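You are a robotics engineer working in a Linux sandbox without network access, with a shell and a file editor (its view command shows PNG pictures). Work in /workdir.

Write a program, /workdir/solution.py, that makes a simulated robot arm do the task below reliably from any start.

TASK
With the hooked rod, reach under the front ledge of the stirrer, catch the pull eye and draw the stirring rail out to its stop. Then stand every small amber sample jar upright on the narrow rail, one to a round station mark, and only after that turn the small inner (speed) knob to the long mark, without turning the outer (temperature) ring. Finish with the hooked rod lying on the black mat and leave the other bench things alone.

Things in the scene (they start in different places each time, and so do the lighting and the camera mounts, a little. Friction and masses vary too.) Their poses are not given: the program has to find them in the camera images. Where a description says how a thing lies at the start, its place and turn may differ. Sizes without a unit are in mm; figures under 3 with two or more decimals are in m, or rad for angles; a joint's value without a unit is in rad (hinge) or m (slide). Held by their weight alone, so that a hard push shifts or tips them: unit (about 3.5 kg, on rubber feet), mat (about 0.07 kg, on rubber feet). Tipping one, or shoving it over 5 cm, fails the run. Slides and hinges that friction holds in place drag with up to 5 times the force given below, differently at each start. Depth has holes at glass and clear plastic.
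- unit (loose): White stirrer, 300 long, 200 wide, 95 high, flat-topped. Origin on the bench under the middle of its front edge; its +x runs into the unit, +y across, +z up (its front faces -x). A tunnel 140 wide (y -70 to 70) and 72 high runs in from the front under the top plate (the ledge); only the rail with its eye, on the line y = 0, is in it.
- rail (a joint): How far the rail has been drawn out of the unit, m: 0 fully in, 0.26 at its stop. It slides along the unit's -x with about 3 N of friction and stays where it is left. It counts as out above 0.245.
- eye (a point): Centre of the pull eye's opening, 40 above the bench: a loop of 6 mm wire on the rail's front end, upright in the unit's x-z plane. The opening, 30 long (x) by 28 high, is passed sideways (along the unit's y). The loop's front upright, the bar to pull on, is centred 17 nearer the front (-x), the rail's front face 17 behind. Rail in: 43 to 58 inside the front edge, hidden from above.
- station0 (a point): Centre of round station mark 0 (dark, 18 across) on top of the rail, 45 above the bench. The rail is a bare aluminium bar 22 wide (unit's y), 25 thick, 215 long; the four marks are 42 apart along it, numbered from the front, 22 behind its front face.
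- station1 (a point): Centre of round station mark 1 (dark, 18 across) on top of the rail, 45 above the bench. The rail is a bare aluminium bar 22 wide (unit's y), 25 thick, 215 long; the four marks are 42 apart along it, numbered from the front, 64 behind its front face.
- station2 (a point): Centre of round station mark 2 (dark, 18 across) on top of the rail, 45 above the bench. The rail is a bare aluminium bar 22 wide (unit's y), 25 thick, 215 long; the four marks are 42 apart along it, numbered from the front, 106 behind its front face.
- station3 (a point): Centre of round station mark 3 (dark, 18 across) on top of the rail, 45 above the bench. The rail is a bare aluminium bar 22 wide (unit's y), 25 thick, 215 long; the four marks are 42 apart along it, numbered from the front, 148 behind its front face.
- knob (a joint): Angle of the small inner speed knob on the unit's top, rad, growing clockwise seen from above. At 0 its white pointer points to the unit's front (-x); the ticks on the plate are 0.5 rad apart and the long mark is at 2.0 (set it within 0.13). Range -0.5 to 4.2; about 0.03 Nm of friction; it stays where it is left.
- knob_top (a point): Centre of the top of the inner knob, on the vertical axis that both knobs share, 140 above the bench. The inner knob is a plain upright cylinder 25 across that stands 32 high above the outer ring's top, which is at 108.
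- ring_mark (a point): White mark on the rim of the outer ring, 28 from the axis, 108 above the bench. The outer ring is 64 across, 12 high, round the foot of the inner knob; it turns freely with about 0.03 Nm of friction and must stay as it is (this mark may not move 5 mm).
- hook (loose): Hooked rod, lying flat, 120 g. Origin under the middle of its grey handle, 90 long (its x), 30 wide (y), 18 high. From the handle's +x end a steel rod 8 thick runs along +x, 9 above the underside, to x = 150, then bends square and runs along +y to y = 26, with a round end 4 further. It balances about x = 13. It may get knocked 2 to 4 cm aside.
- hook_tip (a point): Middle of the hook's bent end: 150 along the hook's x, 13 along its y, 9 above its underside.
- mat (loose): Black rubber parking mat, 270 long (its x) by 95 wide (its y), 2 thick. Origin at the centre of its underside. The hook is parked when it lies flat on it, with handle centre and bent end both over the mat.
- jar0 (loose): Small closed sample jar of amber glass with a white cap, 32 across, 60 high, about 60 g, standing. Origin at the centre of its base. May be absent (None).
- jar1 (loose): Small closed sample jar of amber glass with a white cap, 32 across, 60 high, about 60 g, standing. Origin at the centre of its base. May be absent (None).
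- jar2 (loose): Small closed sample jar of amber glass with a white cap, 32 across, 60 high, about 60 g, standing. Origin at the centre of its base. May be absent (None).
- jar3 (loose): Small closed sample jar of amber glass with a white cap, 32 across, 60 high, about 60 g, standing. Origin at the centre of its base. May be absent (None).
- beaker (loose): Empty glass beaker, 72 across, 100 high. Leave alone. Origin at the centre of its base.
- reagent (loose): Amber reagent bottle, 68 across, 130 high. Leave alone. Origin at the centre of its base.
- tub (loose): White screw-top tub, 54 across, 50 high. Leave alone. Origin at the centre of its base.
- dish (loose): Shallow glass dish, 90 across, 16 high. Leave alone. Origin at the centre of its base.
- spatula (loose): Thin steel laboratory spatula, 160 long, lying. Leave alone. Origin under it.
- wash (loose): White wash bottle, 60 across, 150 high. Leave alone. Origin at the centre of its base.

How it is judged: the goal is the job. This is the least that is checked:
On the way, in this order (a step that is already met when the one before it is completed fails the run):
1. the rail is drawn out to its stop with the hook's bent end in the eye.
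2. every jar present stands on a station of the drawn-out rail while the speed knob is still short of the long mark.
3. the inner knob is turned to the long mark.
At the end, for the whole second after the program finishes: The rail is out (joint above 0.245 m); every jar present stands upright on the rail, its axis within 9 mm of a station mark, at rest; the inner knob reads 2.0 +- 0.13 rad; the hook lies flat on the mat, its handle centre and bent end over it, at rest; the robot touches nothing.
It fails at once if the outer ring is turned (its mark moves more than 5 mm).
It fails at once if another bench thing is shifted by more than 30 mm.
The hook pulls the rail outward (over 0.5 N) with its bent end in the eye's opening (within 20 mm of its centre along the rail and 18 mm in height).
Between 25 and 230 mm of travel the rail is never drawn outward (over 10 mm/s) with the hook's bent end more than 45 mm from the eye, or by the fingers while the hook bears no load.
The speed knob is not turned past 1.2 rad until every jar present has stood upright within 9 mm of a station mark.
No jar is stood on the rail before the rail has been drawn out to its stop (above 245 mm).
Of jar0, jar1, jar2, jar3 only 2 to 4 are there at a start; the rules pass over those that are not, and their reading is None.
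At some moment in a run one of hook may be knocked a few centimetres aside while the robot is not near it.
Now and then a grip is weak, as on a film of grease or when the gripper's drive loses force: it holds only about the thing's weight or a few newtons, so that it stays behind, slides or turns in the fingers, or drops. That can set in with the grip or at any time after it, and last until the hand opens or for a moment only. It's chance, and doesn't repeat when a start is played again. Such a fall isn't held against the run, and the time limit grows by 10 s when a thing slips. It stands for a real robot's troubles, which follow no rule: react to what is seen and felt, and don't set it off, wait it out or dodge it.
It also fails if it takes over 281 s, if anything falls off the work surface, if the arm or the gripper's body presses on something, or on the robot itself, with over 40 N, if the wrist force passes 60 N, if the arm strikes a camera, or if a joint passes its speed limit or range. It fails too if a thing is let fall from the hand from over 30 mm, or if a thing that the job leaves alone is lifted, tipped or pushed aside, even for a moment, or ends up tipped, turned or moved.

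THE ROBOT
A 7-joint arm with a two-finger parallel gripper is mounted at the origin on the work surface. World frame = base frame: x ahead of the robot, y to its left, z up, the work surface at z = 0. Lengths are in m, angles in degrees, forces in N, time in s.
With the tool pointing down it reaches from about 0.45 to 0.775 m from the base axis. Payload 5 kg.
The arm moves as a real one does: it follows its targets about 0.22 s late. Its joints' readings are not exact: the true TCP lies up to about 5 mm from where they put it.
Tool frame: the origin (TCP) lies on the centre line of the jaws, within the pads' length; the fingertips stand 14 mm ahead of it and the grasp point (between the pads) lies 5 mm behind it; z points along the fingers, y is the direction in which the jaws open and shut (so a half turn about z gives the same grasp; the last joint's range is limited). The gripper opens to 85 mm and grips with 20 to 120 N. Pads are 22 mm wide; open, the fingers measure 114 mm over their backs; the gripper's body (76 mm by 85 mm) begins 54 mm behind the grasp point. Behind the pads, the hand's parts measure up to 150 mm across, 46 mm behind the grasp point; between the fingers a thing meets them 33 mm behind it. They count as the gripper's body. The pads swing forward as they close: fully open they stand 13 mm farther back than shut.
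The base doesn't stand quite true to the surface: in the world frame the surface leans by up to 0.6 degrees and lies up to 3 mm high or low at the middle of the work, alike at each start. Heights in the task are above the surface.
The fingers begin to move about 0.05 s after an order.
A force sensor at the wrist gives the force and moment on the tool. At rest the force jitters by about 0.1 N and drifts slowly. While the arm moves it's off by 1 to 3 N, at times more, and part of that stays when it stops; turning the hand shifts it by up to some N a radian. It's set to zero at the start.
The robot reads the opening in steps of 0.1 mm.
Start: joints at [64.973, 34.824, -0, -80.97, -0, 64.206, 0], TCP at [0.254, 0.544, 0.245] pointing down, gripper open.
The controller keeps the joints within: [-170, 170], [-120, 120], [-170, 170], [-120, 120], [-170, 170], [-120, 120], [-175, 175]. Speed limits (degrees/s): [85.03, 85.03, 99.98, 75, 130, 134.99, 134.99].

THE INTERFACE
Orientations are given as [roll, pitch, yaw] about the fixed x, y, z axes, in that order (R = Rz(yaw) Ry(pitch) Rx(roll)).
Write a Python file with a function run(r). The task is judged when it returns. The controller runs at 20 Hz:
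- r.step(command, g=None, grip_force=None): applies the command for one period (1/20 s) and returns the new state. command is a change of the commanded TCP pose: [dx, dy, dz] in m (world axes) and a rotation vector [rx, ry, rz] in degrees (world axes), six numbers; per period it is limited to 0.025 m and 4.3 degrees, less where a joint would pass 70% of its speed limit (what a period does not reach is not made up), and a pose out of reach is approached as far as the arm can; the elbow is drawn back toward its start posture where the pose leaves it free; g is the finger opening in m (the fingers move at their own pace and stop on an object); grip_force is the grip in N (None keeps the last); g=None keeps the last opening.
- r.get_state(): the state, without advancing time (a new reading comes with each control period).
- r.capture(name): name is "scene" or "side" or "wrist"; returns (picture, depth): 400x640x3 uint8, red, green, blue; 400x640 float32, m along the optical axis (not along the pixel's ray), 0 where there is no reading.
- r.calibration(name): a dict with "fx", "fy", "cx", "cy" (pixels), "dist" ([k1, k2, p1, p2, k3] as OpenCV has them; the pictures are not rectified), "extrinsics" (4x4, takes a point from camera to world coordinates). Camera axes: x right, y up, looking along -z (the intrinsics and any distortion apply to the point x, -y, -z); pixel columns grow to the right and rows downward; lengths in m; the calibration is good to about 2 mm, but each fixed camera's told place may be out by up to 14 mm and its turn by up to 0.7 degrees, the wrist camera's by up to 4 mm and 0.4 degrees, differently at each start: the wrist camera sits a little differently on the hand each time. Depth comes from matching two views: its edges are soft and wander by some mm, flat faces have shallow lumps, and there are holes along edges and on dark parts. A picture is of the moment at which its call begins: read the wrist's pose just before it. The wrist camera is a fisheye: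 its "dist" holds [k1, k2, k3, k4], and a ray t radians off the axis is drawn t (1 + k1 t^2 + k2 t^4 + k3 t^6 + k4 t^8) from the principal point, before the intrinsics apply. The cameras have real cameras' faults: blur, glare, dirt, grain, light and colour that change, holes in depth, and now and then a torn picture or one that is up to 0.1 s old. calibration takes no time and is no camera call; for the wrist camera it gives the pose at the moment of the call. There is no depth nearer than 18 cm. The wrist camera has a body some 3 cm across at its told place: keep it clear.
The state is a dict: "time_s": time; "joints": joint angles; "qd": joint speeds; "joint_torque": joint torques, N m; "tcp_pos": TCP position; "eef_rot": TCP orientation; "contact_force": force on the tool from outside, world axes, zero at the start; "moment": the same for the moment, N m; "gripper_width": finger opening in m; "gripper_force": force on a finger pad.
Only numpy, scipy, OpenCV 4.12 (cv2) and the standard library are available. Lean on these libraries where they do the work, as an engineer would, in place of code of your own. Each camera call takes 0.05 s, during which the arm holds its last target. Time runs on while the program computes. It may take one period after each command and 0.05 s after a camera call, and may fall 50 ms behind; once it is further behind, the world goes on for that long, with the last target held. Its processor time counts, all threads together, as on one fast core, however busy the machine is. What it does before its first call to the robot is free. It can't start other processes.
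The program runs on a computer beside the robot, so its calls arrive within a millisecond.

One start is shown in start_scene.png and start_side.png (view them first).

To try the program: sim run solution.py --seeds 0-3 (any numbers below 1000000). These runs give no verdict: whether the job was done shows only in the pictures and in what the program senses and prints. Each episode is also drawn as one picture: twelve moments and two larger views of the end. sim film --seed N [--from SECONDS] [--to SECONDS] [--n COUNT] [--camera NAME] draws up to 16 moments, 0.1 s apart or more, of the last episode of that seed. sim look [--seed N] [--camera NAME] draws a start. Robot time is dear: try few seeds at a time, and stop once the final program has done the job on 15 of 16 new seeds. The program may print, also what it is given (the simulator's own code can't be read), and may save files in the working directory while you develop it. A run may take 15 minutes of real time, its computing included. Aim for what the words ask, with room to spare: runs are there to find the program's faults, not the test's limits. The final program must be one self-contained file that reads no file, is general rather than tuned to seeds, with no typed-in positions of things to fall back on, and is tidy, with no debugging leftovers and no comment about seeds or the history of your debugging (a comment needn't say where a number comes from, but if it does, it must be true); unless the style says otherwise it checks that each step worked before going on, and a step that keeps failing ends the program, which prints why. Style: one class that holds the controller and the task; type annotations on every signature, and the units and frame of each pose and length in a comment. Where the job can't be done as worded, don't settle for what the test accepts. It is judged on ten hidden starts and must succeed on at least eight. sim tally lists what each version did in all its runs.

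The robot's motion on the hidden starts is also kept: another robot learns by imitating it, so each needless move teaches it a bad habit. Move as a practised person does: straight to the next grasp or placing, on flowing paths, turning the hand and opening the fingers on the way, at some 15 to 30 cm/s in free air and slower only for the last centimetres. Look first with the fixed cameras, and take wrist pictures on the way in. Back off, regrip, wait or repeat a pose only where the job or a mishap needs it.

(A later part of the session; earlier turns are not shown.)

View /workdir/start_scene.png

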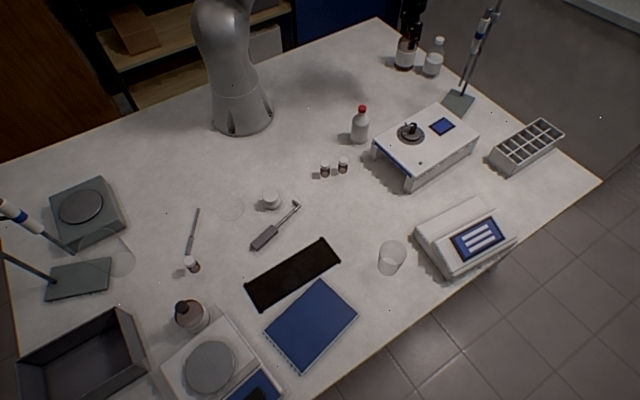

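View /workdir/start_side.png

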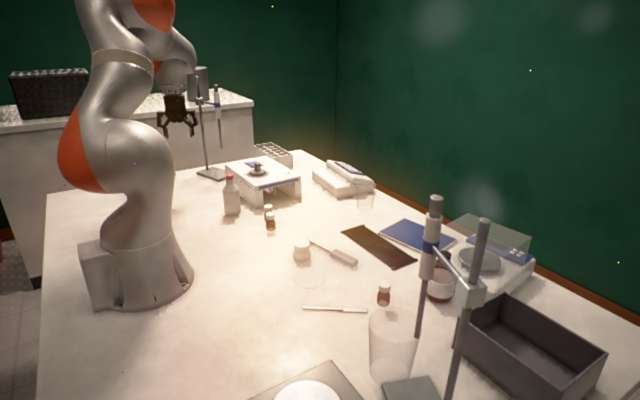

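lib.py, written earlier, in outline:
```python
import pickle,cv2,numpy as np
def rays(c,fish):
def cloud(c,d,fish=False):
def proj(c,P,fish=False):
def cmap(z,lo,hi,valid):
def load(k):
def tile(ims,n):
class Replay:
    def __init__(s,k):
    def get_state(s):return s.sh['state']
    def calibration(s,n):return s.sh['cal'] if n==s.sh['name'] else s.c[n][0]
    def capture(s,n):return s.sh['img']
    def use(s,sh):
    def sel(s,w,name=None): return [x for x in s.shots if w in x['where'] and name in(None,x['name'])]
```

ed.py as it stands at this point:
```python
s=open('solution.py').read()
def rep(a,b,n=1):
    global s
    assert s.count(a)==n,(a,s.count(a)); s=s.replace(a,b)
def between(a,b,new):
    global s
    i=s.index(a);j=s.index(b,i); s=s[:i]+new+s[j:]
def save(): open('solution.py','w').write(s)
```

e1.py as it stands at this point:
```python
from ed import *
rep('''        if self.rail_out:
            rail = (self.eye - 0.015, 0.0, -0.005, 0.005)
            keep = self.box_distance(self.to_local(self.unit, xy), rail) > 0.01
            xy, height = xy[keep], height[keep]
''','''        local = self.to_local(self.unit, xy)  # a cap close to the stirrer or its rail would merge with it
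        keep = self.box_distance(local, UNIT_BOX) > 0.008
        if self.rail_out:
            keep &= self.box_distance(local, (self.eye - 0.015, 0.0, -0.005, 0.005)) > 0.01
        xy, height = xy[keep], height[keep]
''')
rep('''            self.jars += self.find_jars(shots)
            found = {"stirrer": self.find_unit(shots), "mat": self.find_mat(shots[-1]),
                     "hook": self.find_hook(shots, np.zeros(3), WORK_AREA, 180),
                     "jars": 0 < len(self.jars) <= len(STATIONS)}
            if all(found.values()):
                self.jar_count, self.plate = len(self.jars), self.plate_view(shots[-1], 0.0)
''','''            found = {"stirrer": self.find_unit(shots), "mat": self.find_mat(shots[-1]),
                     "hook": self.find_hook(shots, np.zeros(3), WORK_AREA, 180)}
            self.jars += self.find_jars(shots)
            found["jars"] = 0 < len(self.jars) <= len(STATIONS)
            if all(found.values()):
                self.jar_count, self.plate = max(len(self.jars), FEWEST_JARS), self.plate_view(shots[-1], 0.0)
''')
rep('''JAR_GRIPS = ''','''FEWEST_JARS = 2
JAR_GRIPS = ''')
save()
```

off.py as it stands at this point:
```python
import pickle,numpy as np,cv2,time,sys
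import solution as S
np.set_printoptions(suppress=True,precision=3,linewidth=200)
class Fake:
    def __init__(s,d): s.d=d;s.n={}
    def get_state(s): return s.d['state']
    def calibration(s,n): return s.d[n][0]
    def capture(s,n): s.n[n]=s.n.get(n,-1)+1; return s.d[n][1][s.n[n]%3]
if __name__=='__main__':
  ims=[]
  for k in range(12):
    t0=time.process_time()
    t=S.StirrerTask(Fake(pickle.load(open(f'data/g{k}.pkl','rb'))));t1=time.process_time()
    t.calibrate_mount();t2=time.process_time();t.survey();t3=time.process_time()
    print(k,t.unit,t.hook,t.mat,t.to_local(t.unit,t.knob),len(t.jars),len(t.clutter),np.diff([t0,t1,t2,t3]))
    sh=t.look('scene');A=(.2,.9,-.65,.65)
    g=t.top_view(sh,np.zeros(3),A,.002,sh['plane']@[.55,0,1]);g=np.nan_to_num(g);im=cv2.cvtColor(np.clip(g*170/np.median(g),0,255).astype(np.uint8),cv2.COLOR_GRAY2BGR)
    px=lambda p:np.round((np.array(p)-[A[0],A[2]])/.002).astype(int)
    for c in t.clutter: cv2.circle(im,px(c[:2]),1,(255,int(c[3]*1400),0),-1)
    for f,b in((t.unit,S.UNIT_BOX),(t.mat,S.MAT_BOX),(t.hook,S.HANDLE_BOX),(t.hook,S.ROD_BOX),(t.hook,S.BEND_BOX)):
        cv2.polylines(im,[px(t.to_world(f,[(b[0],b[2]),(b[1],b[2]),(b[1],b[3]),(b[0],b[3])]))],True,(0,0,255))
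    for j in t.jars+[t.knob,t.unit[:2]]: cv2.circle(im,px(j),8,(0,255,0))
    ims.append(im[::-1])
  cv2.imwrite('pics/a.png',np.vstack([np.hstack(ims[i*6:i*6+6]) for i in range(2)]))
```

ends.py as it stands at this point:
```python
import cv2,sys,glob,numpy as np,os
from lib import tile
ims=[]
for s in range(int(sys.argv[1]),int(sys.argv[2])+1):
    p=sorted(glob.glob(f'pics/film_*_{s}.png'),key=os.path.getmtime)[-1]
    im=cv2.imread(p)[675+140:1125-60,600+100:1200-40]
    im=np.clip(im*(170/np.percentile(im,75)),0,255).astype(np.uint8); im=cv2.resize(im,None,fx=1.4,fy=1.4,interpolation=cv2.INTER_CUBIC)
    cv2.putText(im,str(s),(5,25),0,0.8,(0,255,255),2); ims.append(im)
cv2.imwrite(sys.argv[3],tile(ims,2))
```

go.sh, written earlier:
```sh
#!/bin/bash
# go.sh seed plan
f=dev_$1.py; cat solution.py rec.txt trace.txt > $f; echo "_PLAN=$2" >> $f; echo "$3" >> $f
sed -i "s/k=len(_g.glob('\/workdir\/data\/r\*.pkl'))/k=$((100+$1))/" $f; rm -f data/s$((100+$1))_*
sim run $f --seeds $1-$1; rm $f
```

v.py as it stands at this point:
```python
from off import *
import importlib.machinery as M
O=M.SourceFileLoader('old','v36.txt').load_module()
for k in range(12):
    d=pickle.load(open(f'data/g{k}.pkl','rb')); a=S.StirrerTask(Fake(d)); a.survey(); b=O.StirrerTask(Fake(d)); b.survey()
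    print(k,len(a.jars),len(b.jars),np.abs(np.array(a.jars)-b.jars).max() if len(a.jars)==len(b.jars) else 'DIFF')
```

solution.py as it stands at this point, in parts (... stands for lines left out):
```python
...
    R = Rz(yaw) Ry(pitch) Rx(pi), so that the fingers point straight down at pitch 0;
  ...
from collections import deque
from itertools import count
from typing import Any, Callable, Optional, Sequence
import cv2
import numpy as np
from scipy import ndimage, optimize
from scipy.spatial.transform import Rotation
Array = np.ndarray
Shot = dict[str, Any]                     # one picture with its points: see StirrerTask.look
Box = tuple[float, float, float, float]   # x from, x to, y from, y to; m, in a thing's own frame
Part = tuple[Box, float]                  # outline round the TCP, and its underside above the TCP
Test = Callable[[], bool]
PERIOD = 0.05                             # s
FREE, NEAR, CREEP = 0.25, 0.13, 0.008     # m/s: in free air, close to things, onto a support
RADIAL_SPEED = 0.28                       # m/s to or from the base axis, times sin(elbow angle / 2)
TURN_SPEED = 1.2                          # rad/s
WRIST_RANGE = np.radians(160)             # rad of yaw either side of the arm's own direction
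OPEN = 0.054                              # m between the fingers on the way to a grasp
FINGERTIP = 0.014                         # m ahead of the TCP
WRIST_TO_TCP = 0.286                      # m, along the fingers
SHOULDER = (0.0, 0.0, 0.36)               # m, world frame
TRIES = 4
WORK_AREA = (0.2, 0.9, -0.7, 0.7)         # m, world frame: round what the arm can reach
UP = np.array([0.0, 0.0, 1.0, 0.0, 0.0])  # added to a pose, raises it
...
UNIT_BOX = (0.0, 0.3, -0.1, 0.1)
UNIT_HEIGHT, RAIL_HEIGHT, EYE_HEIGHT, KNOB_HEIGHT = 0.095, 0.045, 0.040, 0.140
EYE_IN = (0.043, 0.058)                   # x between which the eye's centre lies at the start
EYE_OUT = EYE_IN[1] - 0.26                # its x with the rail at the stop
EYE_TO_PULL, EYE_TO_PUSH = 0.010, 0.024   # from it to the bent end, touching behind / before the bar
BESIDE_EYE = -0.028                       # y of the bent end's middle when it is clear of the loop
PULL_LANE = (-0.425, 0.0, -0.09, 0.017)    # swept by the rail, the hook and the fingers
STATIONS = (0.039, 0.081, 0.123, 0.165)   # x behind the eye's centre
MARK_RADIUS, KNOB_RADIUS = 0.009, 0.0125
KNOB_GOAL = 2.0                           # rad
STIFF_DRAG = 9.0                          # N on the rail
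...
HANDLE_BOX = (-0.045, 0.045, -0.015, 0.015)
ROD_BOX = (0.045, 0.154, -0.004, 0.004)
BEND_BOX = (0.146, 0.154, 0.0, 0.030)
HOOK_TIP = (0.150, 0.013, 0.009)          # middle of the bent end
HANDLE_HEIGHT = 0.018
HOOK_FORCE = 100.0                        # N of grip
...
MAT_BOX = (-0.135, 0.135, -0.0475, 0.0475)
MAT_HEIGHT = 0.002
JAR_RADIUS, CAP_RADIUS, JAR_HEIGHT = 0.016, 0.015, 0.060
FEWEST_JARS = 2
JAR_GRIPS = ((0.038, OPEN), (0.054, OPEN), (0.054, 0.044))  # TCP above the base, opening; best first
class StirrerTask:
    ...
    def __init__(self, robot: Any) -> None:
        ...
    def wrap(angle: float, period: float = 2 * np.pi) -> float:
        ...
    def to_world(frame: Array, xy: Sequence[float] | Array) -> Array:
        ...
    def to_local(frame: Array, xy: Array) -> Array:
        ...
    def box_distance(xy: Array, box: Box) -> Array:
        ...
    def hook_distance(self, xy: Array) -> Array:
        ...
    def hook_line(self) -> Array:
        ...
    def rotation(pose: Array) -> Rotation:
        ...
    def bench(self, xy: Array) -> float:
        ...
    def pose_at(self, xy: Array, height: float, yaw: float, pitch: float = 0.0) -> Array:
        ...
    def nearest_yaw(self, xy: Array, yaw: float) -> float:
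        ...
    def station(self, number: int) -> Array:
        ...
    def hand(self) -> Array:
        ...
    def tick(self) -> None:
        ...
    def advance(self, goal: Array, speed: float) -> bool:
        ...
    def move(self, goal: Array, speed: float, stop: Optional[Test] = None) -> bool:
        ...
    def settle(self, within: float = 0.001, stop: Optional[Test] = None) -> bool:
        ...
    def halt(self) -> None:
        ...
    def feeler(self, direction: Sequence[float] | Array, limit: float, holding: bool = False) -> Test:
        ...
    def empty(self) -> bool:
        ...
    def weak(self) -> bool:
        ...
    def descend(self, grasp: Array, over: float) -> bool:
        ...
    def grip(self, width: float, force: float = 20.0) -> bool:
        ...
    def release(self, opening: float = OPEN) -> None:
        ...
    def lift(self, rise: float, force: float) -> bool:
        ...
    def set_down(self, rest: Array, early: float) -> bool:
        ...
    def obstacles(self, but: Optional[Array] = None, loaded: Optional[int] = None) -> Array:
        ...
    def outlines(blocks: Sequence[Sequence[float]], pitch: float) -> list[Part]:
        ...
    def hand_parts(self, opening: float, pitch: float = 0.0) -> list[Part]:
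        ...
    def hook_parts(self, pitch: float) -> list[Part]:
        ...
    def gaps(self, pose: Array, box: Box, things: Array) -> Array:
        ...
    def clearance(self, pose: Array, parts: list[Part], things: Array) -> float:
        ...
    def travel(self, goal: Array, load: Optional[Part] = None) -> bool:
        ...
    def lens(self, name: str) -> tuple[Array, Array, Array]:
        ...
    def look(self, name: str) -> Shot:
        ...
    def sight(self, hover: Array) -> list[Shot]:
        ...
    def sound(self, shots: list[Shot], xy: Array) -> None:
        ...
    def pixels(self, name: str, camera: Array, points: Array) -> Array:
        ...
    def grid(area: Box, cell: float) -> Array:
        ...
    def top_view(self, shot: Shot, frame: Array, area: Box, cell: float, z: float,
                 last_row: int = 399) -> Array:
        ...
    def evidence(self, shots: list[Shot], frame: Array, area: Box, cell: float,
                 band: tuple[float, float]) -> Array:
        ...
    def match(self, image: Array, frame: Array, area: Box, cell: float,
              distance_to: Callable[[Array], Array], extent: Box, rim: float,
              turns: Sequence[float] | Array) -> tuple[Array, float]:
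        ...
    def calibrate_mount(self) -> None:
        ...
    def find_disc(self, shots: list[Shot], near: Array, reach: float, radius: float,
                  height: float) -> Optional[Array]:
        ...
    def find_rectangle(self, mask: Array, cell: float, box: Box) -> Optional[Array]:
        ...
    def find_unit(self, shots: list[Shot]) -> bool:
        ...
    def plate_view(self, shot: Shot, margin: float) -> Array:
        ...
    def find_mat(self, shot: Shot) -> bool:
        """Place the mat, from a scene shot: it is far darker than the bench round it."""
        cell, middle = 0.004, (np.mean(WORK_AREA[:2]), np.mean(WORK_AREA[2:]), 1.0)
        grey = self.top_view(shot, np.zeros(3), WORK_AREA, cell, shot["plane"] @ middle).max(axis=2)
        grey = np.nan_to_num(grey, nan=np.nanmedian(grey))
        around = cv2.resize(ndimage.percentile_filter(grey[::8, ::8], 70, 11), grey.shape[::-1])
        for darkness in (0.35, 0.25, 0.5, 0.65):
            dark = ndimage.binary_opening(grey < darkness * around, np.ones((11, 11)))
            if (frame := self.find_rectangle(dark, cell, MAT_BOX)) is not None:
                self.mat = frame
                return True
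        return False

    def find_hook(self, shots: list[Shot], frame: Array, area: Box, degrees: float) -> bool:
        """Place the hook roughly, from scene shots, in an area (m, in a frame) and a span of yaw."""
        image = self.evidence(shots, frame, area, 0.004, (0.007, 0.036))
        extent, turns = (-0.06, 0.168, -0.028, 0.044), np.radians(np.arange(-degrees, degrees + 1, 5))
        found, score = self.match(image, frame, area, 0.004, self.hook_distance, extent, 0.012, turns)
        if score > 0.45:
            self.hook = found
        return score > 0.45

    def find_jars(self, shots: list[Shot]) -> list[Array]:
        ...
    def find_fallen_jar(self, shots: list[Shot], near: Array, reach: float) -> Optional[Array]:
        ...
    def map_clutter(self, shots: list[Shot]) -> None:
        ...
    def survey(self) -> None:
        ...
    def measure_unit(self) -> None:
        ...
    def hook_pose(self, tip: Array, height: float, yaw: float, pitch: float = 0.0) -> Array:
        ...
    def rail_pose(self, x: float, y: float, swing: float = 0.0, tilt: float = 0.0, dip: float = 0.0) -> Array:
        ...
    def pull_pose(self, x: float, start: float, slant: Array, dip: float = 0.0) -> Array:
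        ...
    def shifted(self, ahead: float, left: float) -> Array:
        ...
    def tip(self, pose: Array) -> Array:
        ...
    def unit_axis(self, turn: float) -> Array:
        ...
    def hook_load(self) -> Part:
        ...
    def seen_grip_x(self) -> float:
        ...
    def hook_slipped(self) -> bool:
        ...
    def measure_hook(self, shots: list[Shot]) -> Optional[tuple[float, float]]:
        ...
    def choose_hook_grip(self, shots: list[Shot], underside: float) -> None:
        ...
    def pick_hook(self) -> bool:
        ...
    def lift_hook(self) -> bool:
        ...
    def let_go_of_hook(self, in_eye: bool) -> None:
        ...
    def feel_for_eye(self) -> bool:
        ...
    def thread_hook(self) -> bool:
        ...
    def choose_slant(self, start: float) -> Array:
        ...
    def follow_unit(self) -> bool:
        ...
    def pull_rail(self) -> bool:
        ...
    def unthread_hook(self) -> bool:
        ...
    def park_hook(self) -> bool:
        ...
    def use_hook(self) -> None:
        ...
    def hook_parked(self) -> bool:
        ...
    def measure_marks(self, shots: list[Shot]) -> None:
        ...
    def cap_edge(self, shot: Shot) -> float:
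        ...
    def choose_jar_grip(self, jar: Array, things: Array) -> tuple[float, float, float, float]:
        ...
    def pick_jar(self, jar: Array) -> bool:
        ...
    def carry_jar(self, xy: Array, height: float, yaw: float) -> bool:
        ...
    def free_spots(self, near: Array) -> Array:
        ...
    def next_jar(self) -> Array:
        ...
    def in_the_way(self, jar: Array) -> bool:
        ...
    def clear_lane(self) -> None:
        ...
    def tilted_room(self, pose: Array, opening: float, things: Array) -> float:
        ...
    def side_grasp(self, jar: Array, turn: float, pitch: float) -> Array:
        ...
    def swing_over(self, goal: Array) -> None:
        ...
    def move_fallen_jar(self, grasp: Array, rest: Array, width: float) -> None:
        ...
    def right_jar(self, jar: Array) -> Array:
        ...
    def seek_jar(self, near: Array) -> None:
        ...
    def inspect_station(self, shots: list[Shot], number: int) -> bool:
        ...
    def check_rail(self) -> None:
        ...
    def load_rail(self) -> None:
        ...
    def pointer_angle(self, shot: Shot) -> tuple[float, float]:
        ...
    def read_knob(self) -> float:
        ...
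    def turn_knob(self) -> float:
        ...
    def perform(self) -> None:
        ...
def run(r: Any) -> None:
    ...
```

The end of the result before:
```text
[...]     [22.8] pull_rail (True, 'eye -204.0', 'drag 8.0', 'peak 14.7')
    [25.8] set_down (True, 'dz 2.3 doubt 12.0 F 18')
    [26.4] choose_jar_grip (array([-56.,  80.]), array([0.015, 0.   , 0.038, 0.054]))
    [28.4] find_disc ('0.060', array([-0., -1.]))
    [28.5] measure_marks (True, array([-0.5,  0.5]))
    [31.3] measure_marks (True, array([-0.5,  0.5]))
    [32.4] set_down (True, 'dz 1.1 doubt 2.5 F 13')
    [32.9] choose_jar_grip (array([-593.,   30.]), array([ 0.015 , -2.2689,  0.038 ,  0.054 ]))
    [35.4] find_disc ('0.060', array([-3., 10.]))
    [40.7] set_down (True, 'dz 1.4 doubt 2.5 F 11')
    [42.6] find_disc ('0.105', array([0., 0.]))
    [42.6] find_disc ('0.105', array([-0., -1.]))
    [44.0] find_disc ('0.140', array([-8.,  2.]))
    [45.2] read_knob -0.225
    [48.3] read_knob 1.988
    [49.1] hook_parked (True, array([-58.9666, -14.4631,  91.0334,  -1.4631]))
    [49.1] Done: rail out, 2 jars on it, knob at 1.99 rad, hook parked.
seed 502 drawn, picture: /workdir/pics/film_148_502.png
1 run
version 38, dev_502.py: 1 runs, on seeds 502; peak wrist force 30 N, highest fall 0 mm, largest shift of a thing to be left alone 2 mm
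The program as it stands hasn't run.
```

```bash
cd /workdir && python3 -m pyflakes solution.py; md5sum solution.py; for b in 600-603 604-607; do sim run solution.py --seeds $b | grep -v "drawn\|printed"; sim tally | tail -1; done
```

```text
98ebb4c6b65941bc178774bd86c10d99  solution.py
seed 600: ran (70.05 s, 0.15 s of it while the program computed)
  peaks (forces smoothed over 0.04 s; joint_speed as a share of its limit): {'wrist_N': 25.34, 'joint_speed': 0.53}
    The hook is not well on the mat: parking it again.
    Done: rail out, 4 jars on it, knob at 2.03 rad, hook parked.
seed 601: ran (2.42 s, 0.47 s of it while the program computed)
  peaks (forces smoothed over 0.04 s; joint_speed as a share of its limit): {'wrist_N': 0.02, 'joint_speed': 0.0}
    Stopped: the scene camera does not show the mat.
seed 602: ran (55.98 s, 0.17 s of it while the program computed)
  peaks (forces smoothed over 0.04 s; joint_speed as a share of its limit): {'wrist_N': 20.44, 'joint_speed': 0.53}
    Done: rail out, 4 jars on it, knob at 2.02 rad, hook parked.
seed 603: ran (54.83 s, 0.23 s of it while the program computed)
  peaks (forces smoothed over 0.04 s; joint_speed as a share of its limit): {'wrist_N': 26.25, 'joint_speed': 0.51}
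    The grip gave way: gripping anew.
    Done: rail out, 4 jars on it, knob at 1.97 rad, hook parked.
4 run
version 39, solution.py as it stands: 4 runs, on seeds 600-603; peak wrist force 26 N, highest fall 0 mm, largest shift of a thing to be left alone 2 mm
seed 604: ran (47.78 s, 0.18 s of it while the program computed)
  peaks (forces smoothed over 0.04 s; joint_speed as a share of its limit): {'wrist_N': 25.93, 'joint_speed': 0.49}
    Done: rail out, 3 jars on it, knob at 2.00 rad, hook parked.
seed 605: ran (44.54 s, 0.24 s of it while the program computed)
  peaks (forces smoothed over 0.04 s; joint_speed as a share of its limit): {'wrist_N': 24.53, 'joint_speed': 0.48}
    Done: rail out, 2 jars on it, knob at 2.00 rad, hook parked.
seed 606: ran (52.93 s, 0.12 s of it while the program computed)
  peaks (forces smoothed over 0.04 s; joint_speed as a share of its limit): {'wrist_N': 22.62, 'joint_speed': 0.53}
    The grip gave way: gripping anew.
    The hook is not well on the mat: parking it again.
    Done: rail out, 2 jars on it, knob at 1.98 rad, hook parked.
seed 607: ran (62.58 s, 0.23 s of it while the program computed)
  peaks (forces smoothed over 0.04 s; joint_speed as a share of its limit): {'wrist_N': 19.79, 'joint_speed': 0.6}
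    Done: rail out, 4 jars on it, knob at 1.99 rad, hook parked.
4 run
version 39, solution.py as it stands: 8 runs, on seeds 600-607; peak wrist force 26 N, highest fall 0 mm, largest shift of a thing to be left alone 3 mm
```

```bash
cd /workdir && ./go.sh 601 "[]" "def _main(t): t.survey()" | tail -3; cat > v.py <<'EOF'
from lib import *
from scipy import ndimage
import solution as S
R=Replay(701); sh=R.sel('survey','scene'); s=R.use(sh[2]); t=R.t
cell=.004; grey=t.top_view(s,np.zeros(3),S.WORK_AREA,cell,s['plane']@[.55,0,1]).max(axis=2); grey=np.nan_to_num(grey,nan=np.nanmedian(grey))
around = cv2.resize(ndimage.percentile_filter(grey[::8, ::8], 70, 11), grey.shape[::-1])
ims=[np.clip(grey/around*200,0,255).astype(np.uint8)]+[ndimage.binary_opening(grey<d*around,np.ones((11,11))).astype(np.uint8)*255 for d in (.25,.35,.5,.65)]
b=cv2.cvtColor(np.hstack(ims),cv2.COLOR_GRAY2BGR); a=sh[2]['img'][0][...,::-1]
cv2.imwrite('pics/a.png',np.vstack([cv2.resize(a,(1280,800)),cv2.resize(b,(1280,510))]))
EOF
python3 v.py
```

View /workdir/pics/a.png

```text
        raise RuntimeError(f"the scene camera does not show the {min(found, key=found.get)}")
    RuntimeError: the scene camera does not show the mat
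1 run
```

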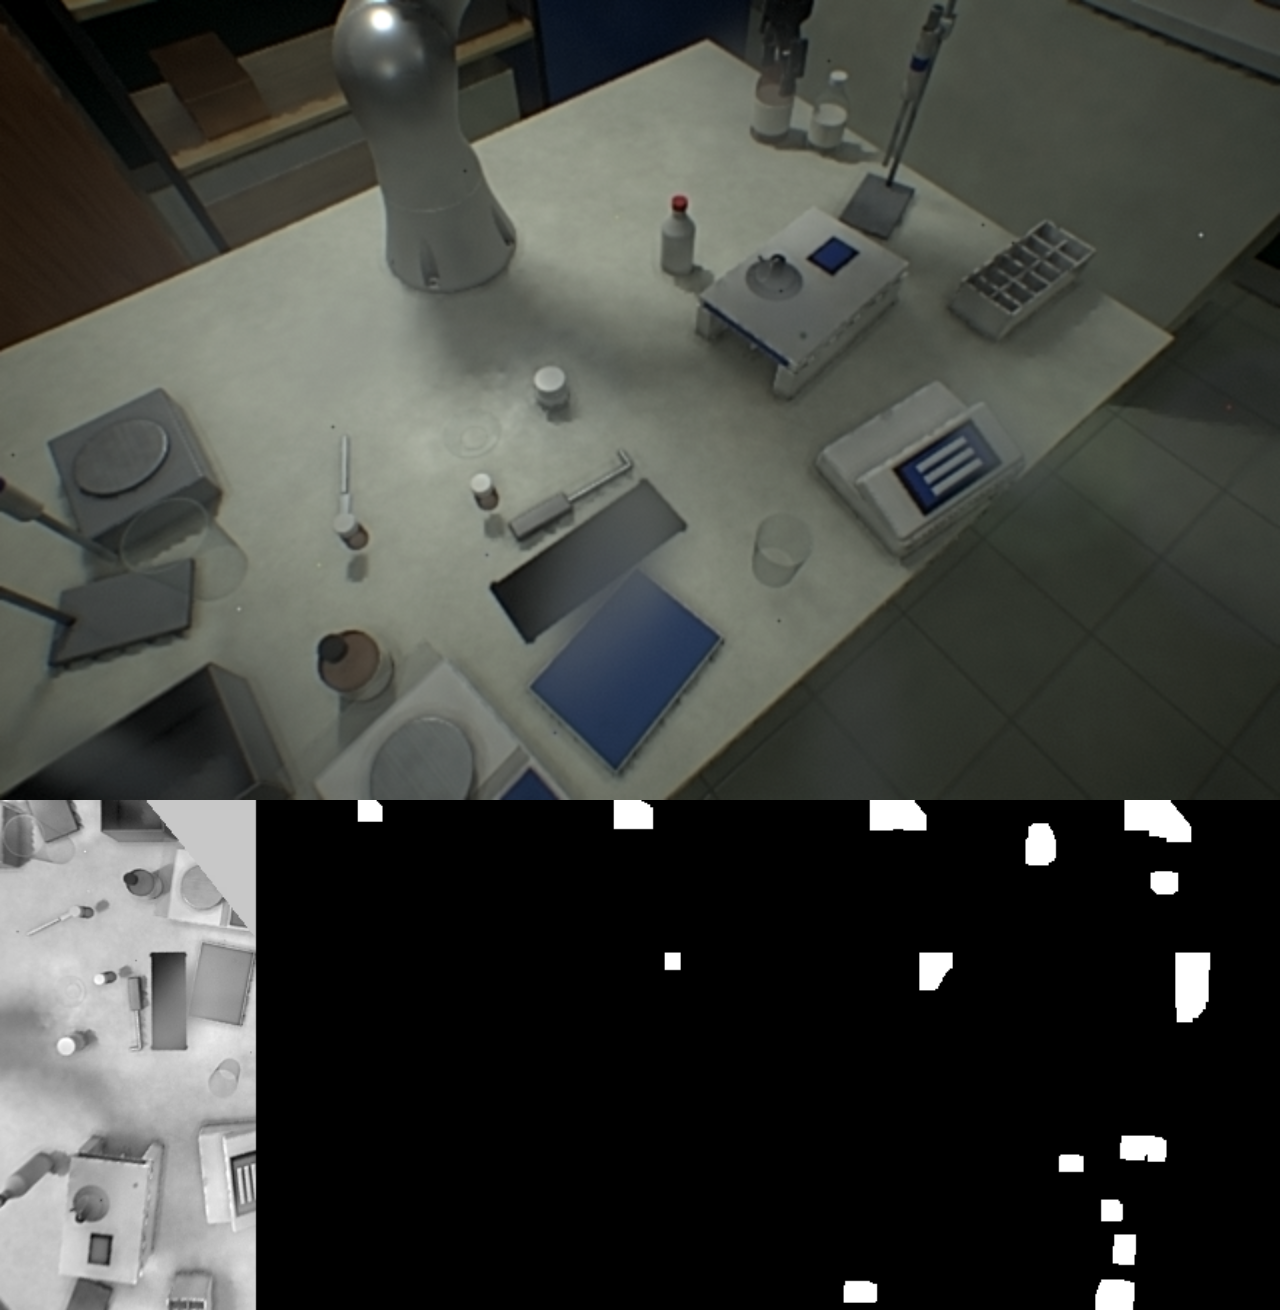

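```bash
cd /workdir && cp solution.py v39.txt && cat > e1.py <<'EOF'
from ed import *
rep('''                self.mat = frame
                return True
        return False
''','''                self.mat = frame
                return True
        # Glare can make the mat grey, but it is still darker just inside its edge than just outside.
        darker = np.clip(20 * np.log((cv2.GaussianBlur(grey, (0, 0), 2) + 5) / (grey + 5)), -1, 1)
        self.mat, score = self.match(darker, np.zeros(3), WORK_AREA, cell,
                                     lambda xy: self.box_distance(xy, MAT_BOX), (-0.145, 0.145, -0.058, 0.058),
                                     0.008, np.radians(np.arange(0, 180, 1.5)))
        return score > 0.5
''')
save()
EOF
python3 e1.py; cat > v.py <<'EOF'
from off import *
from lib import Replay
def test(name,t,sh):
    ok=t.find_mat(sh); a=t.mat.copy(); f=t.find_rectangle; t.find_rectangle=lambda *x:None; m=t.match; sc=[]
    t.match=lambda *x:(r:=m(*x),sc.append(r[1]))[0]; t0=time.process_time(); t.find_mat(sh); dt=time.process_time()-t0; b=t.mat.copy()
    # same picture with the mat painted out
    px=t.pixels('scene',sh['camera'],np.c_[t.to_world(b,[(-.15,-.06),(.15,-.06),(.15,.06),(-.15,.06)]),np.full(4,sh['plane']@[*b[:2],1])])
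    sh['picture']=cv2.fillPoly(sh['picture'].copy(),[px.astype(np.int32)],[255]*3); t.find_mat(sh)
    print(name,ok,((b-a)[:2]*1e3).round(),round(np.degrees(t.wrap(b[2]-a[2],np.pi)),1),np.round(sc,2),round(dt,2),b)
for k in range(12):
    t=S.StirrerTask(Fake(pickle.load(open(f'data/g{k}.pkl','rb')))); test(k,t,t.look('scene'))
for k in (412,502,602,701):
    R=Replay(k); test(k,R.t,R.use(R.sel('survey','scene')[2]))
EOF
python3 v.py;  awk 'length>110{print FNR": "length}' solution.py
```

```text
0 True [-1.  0.] -0.5 [0.9  0.41] 0.36 [ 0.6418 -0.1695  1.597 ]
1 True [-1.  2.] -0.5 [0.88 0.4 ] 0.37 [ 0.6498 -0.2015  1.597 ]
2 True [-0.  0.] 0.4 [0.94 0.41] 0.37 [ 0.6298 -0.1855  1.597 ]
3 True [2. 0.] -1.5 [0.92 0.41] 0.38 [ 0.6498 -0.1895  1.5446]
4 True [-2.  1.] -0.4 [0.9  0.44] 0.37 [ 0.6095 -0.1122  1.6232]
5 True [-0. -2.] 1.5 [0.88 0.39] 0.39 [ 0.6578 -0.2095  1.597 ]
6 True [-2.  2.] -0.1 [0.85 0.4 ] 0.38 [ 0.6575 -0.1762  1.5184]
7 True [-0.  0.] 0.3 [0.96 0.4 ] 0.37 [ 0.5938 -0.0855  1.5446]
8 True [ 0. -1.] 1.0 [0.85 0.4 ] 0.32 [ 0.6138 -0.1975  1.5446]
9 True [ 2. -1.] 0.0 [0.88 0.41] 0.4 [ 0.638  -0.163   1.5708]
10 True [-1.  0.] 0.8 [0.88 0.45] 0.38 [ 0.6495 -0.1842  1.6232]
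11 True [-1. -2.] -0.4 [0.89 0.41] 0.41 [ 0.5938 -0.2015  1.5446]
412 True [ 2. -0.] -0.1 [0.95 0.41] 0.46 [ 0.6175 -0.1962  1.5184]
502 True [ 2. -0.] 0.7 [0.89 0.52] 0.43 [ 0.6535 -0.2162  1.6232]
602 True [-0.  0.] -1.5 [0.88 0.41] 0.35 [ 0.6258 -0.1215  1.5446]
701 True [0. 0.] 0.0 [0.9  0.37] 0.3 [ 0.662  -0.147   1.5708]
597: 111
```

```bash
cd /workdir && cat > e1.py <<'EOF'
from ed import *
between('        self.mat, score = self.match(darker','    def find_hook','''        extent, turns = (-0.145, 0.145, -0.058, 0.058), np.radians(np.arange(0, 180, 1.5))
        self.mat, score = self.match(darker, np.zeros(3), WORK_AREA, cell,
                                     lambda xy: self.box_distance(xy, MAT_BOX), extent, 0.008, turns)
        return score > 0.65

''')
save()
EOF
python3 e1.py; python3 v.py | tail -1; python3 -m pyflakes solution.py; awk 'length>110{print FNR": "length}' solution.py; md5sum solution.py; for b in 700-703 704-707; do sim run solution.py --seeds $b | grep -v "drawn\|printed"; sim tally | tail -1; done
```

```text
701 True [0. 0.] 0.0 [0.9  0.37] 0.25 [ 0.662  -0.147   1.5708]
39b25490ed7e88a6b1f1bddfcdb6f19d  solution.py
seed 700: ran (50.6 s, 0.35 s of it while the program computed)
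  peaks (forces smoothed over 0.04 s; joint_speed as a share of its limit): {'wrist_N': 25.0, 'joint_speed': 0.56}
    The hook is not well on the mat: parking it again.
    Done: rail out, 2 jars on it, knob at 2.00 rad, hook parked.
seed 701: ran (45.18 s, 0.12 s of it while the program computed)
  peaks (forces smoothed over 0.04 s; joint_speed as a share of its limit): {'wrist_N': 19.4, 'joint_speed': 0.53}
    The grip gave way: gripping anew.
    Done: rail out, 2 jars on it, knob at 1.98 rad, hook parked.
seed 702: ran (59.49 s, 0.19 s of it while the program computed)
  peaks (forces smoothed over 0.04 s; joint_speed as a share of its limit): {'wrist_N': 25.43, 'joint_speed': 0.47}
    The grip gave way: gripping anew.
    The hook is not well on the mat: parking it again.
    Done: rail out, 3 jars on it, knob at 1.98 rad, hook parked.
seed 703: ran (39.95 s, 0.2 s of it while the program computed)
  peaks (forces smoothed over 0.04 s; joint_speed as a share of its limit): {'wrist_N': 24.31, 'joint_speed': 0.49}
    Done: rail out, 2 jars on it, knob at 2.03 rad, hook parked.
4 run
version 41, solution.py as it stands: 4 runs, on seeds 700-703; peak wrist force 25 N, highest fall 2 mm, largest shift of a thing to be left alone 3 mm
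seed 704: ran (69.99 s, 0.24 s of it while the program computed)
  peaks (forces smoothed over 0.04 s; joint_speed as a share of its limit): {'wrist_N': 25.4, 'joint_speed': 0.52}
    The hook is not well on the mat: parking it again.
    Done: rail out, 4 jars on it, knob at 1.99 rad, hook parked.
seed 705: ran (58.18 s, 0.28 s of it while the program computed)
  peaks (forces smoothed over 0.04 s; joint_speed as a share of its limit): {'wrist_N': 26.82, 'joint_speed': 0.56}
    The hook is not well on the mat: parking it again.
    Done: rail out, 3 jars on it, knob at 2.00 rad, hook parked.
seed 706: ran (58.3 s, 0.25 s of it while the program computed)
  peaks (forces smoothed over 0.04 s; joint_speed as a share of its limit): {'wrist_N': 20.67, 'joint_speed': 0.57}
    The hook is not well on the mat: parking it again.
    Done: rail out, 3 jars on it, knob at 1.98 rad, hook parked.
seed 707: ran (60.43 s, 0.07 s of it while the program computed)
  peaks (forces smoothed over 0.04 s; joint_speed as a share of its limit): {'wrist_N': 23.75, 'joint_speed': 0.55}
    The hook is not well on the mat: parking it again.
    Done: rail out, 3 jars on it, knob at 2.00 rad, hook parked.
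4 run
version 41, solution.py as it stands: 8 runs, on seeds 700-707; peak wrist force 27 N, highest fall 2 mm, largest shift of a thing to be left alone 3 mm
```

```bash
cd /workdir && for b in 708-711 712-715; do sim run solution.py --seeds $b | grep -v "drawn\|printed"; sim tally | tail -1; done; python3 ends.py 700 707 pics/a.png; python3 ends.py 708 715 pics/b.png
```

View /workdir/pics/a.png

View /workdir/pics/b.png

```text
seed 708: ran (67.31 s, 0.16 s of it while the program computed)
  peaks (forces smoothed over 0.04 s; joint_speed as a share of its limit): {'wrist_N': 20.54, 'joint_speed': 0.52}
    The grip gave way: gripping anew.
    The hook is not well on the mat: parking it again.
    Done: rail out, 4 jars on it, knob at 2.00 rad, hook parked.
seed 709: ran (40.43 s, 0.17 s of it while the program computed)
  peaks (forces smoothed over 0.04 s; joint_speed as a share of its limit): {'wrist_N': 24.53, 'joint_speed': 0.48}
    Done: rail out, 2 jars on it, knob at 2.01 rad, hook parked.
seed 710: ran (49.58 s, 0.18 s of it while the program computed)
  peaks (forces smoothed over 0.04 s; joint_speed as a share of its limit): {'wrist_N': 24.08, 'joint_speed': 0.47}
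    Done: rail out, 3 jars on it, knob at 2.00 rad, hook parked.
seed 711: ran (55.75 s, 0.15 s of it while the program computed)
  peaks (forces smoothed over 0.04 s; joint_speed as a share of its limit): {'wrist_N': 23.25, 'joint_speed': 0.57}
    Done: rail out, 4 jars on it, knob at 2.00 rad, hook parked.
4 run
version 41, solution.py as it stands: 12 runs, on seeds 700-711; peak wrist force 27 N, highest fall 2 mm, largest shift of a thing to be left alone 3 mm
seed 712: ran (42.41 s, 0.21 s of it while the program computed)
  peaks (forces smoothed over 0.04 s; joint_speed as a share of its limit): {'wrist_N': 21.97, 'joint_speed': 0.47}
    Done: rail out, 2 jars on it, knob at 2.00 rad, hook parked.
seed 713: ran (61.13 s, 0.17 s of it while the program computed)
  peaks (forces smoothed over 0.04 s; joint_speed as a share of its limit): {'wrist_N': 25.69, 'joint_speed': 0.58}
    The grip gave way: gripping anew.
    Done: rail out, 4 jars on it, knob at 2.00 rad, hook parked.
seed 714: ran (65.45 s, 0.15 s of it while the program computed)
  peaks (forces smoothed over 0.04 s; joint_speed as a share of its limit): {'wrist_N': 38.78, 'joint_speed': 0.49}
    The grip gave way: gripping anew.
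    Done: rail out, 4 jars on it, knob at 2.01 rad, hook parked.
seed 715: ran (43.32 s, 0.17 s of it while the program computed)
  peaks (forces smoothed over 0.04 s; joint_speed as a share of its limit): {'wrist_N': 22.85, 'joint_speed': 0.59}
    Done: rail out, 2 jars on it, knob at 2.00 rad, hook parked.
4 run
version 41, solution.py as it stands: 16 runs, on seeds 700-715; peak wrist force 39 N, highest fall 4 mm, largest shift of a thing to be left alone 3 mm
```

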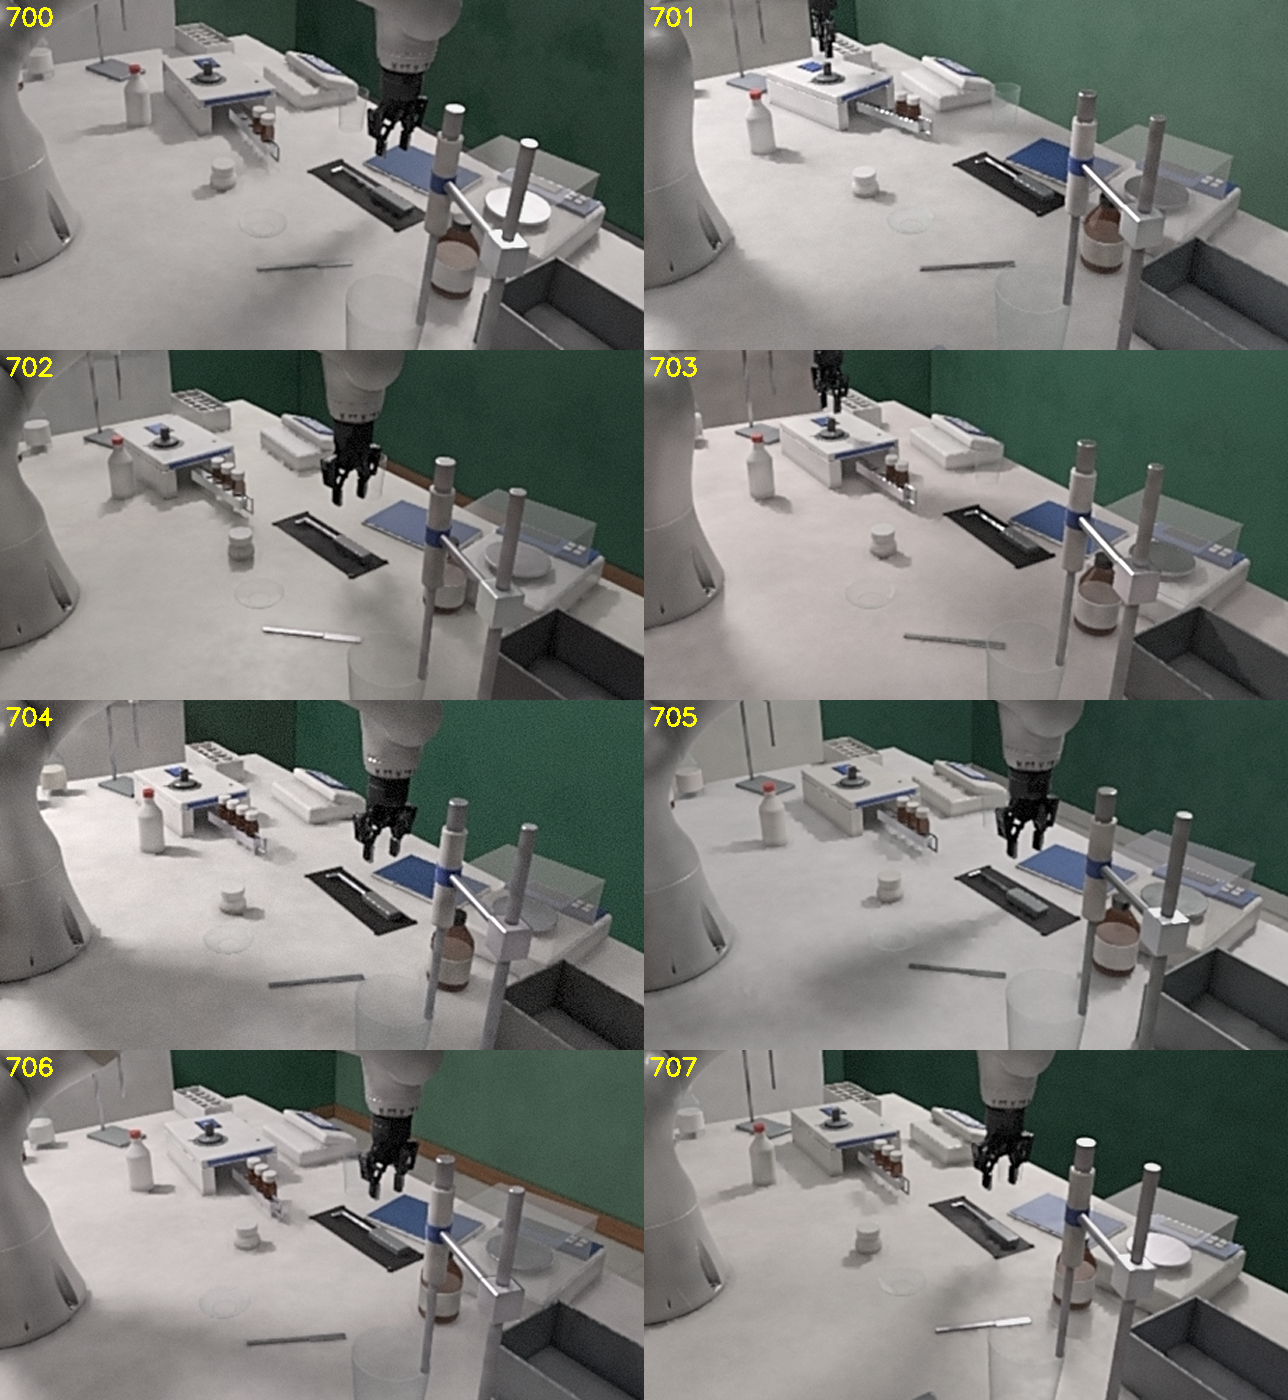

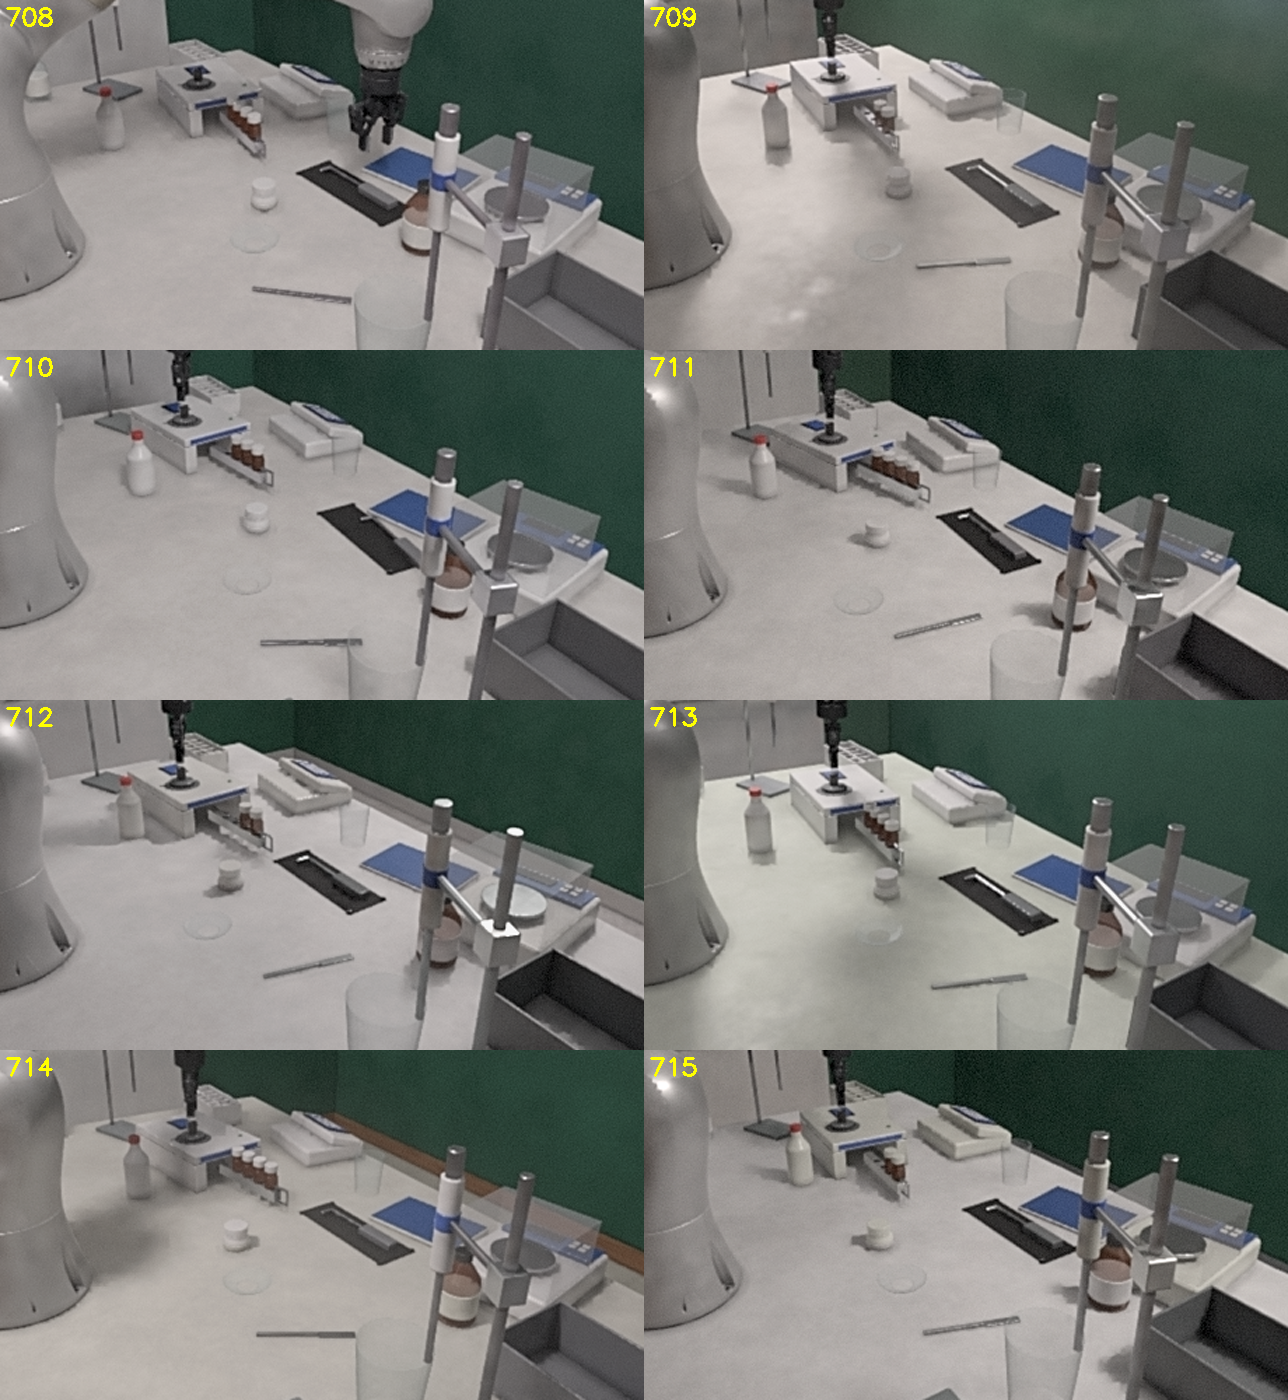

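```bash
cd /workdir && sim film --seed 710 --from 49.4 --to 49.5 --n 1 --camera scene >/dev/null; python3 - <<'EOF'
import cv2,glob,os,ast,re
im=cv2.imread(sorted(glob.glob('pics/part_*_710.png'),key=os.path.getmtime)[-1])[250:400,180:380]
cv2.imwrite('pics/a.png',cv2.resize(cv2.convertScaleAbs(im,alpha=1.4),None,fx=5,fy=5,interpolation=cv2.INTER_CUBIC))
src=open('solution.py').read();t=ast.parse(src)
for n in ast.walk(t):
    if isinstance(n,ast.FunctionDef):
        if n.returns is None or any(a.annotation is None and a.arg!='self' for a in n.args.args): print('ann',n.name)
        if len(re.findall(r'\b'+n.name+r'\b',src))<2 and n.name!='__init__': print('unused',n.name)
print([n.name for n in t.body if isinstance(n,(ast.ClassDef,ast.FunctionDef))], re.findall(r'(?i)seed|debug|open\(|pickle',src), src.count('\n'))
EOF
md5sum solution.py
```

View /workdir/pics/a.png

```text
['StirrerTask', 'run'] [] 1409
39b25490ed7e88a6b1f1bddfcdb6f19d  solution.py
```

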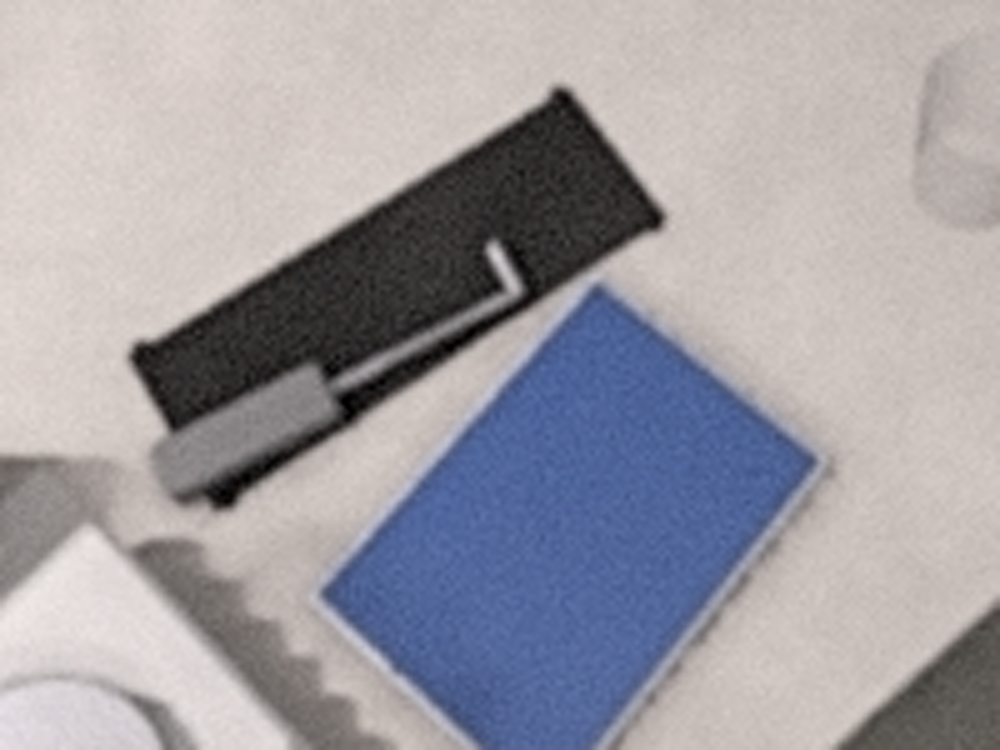

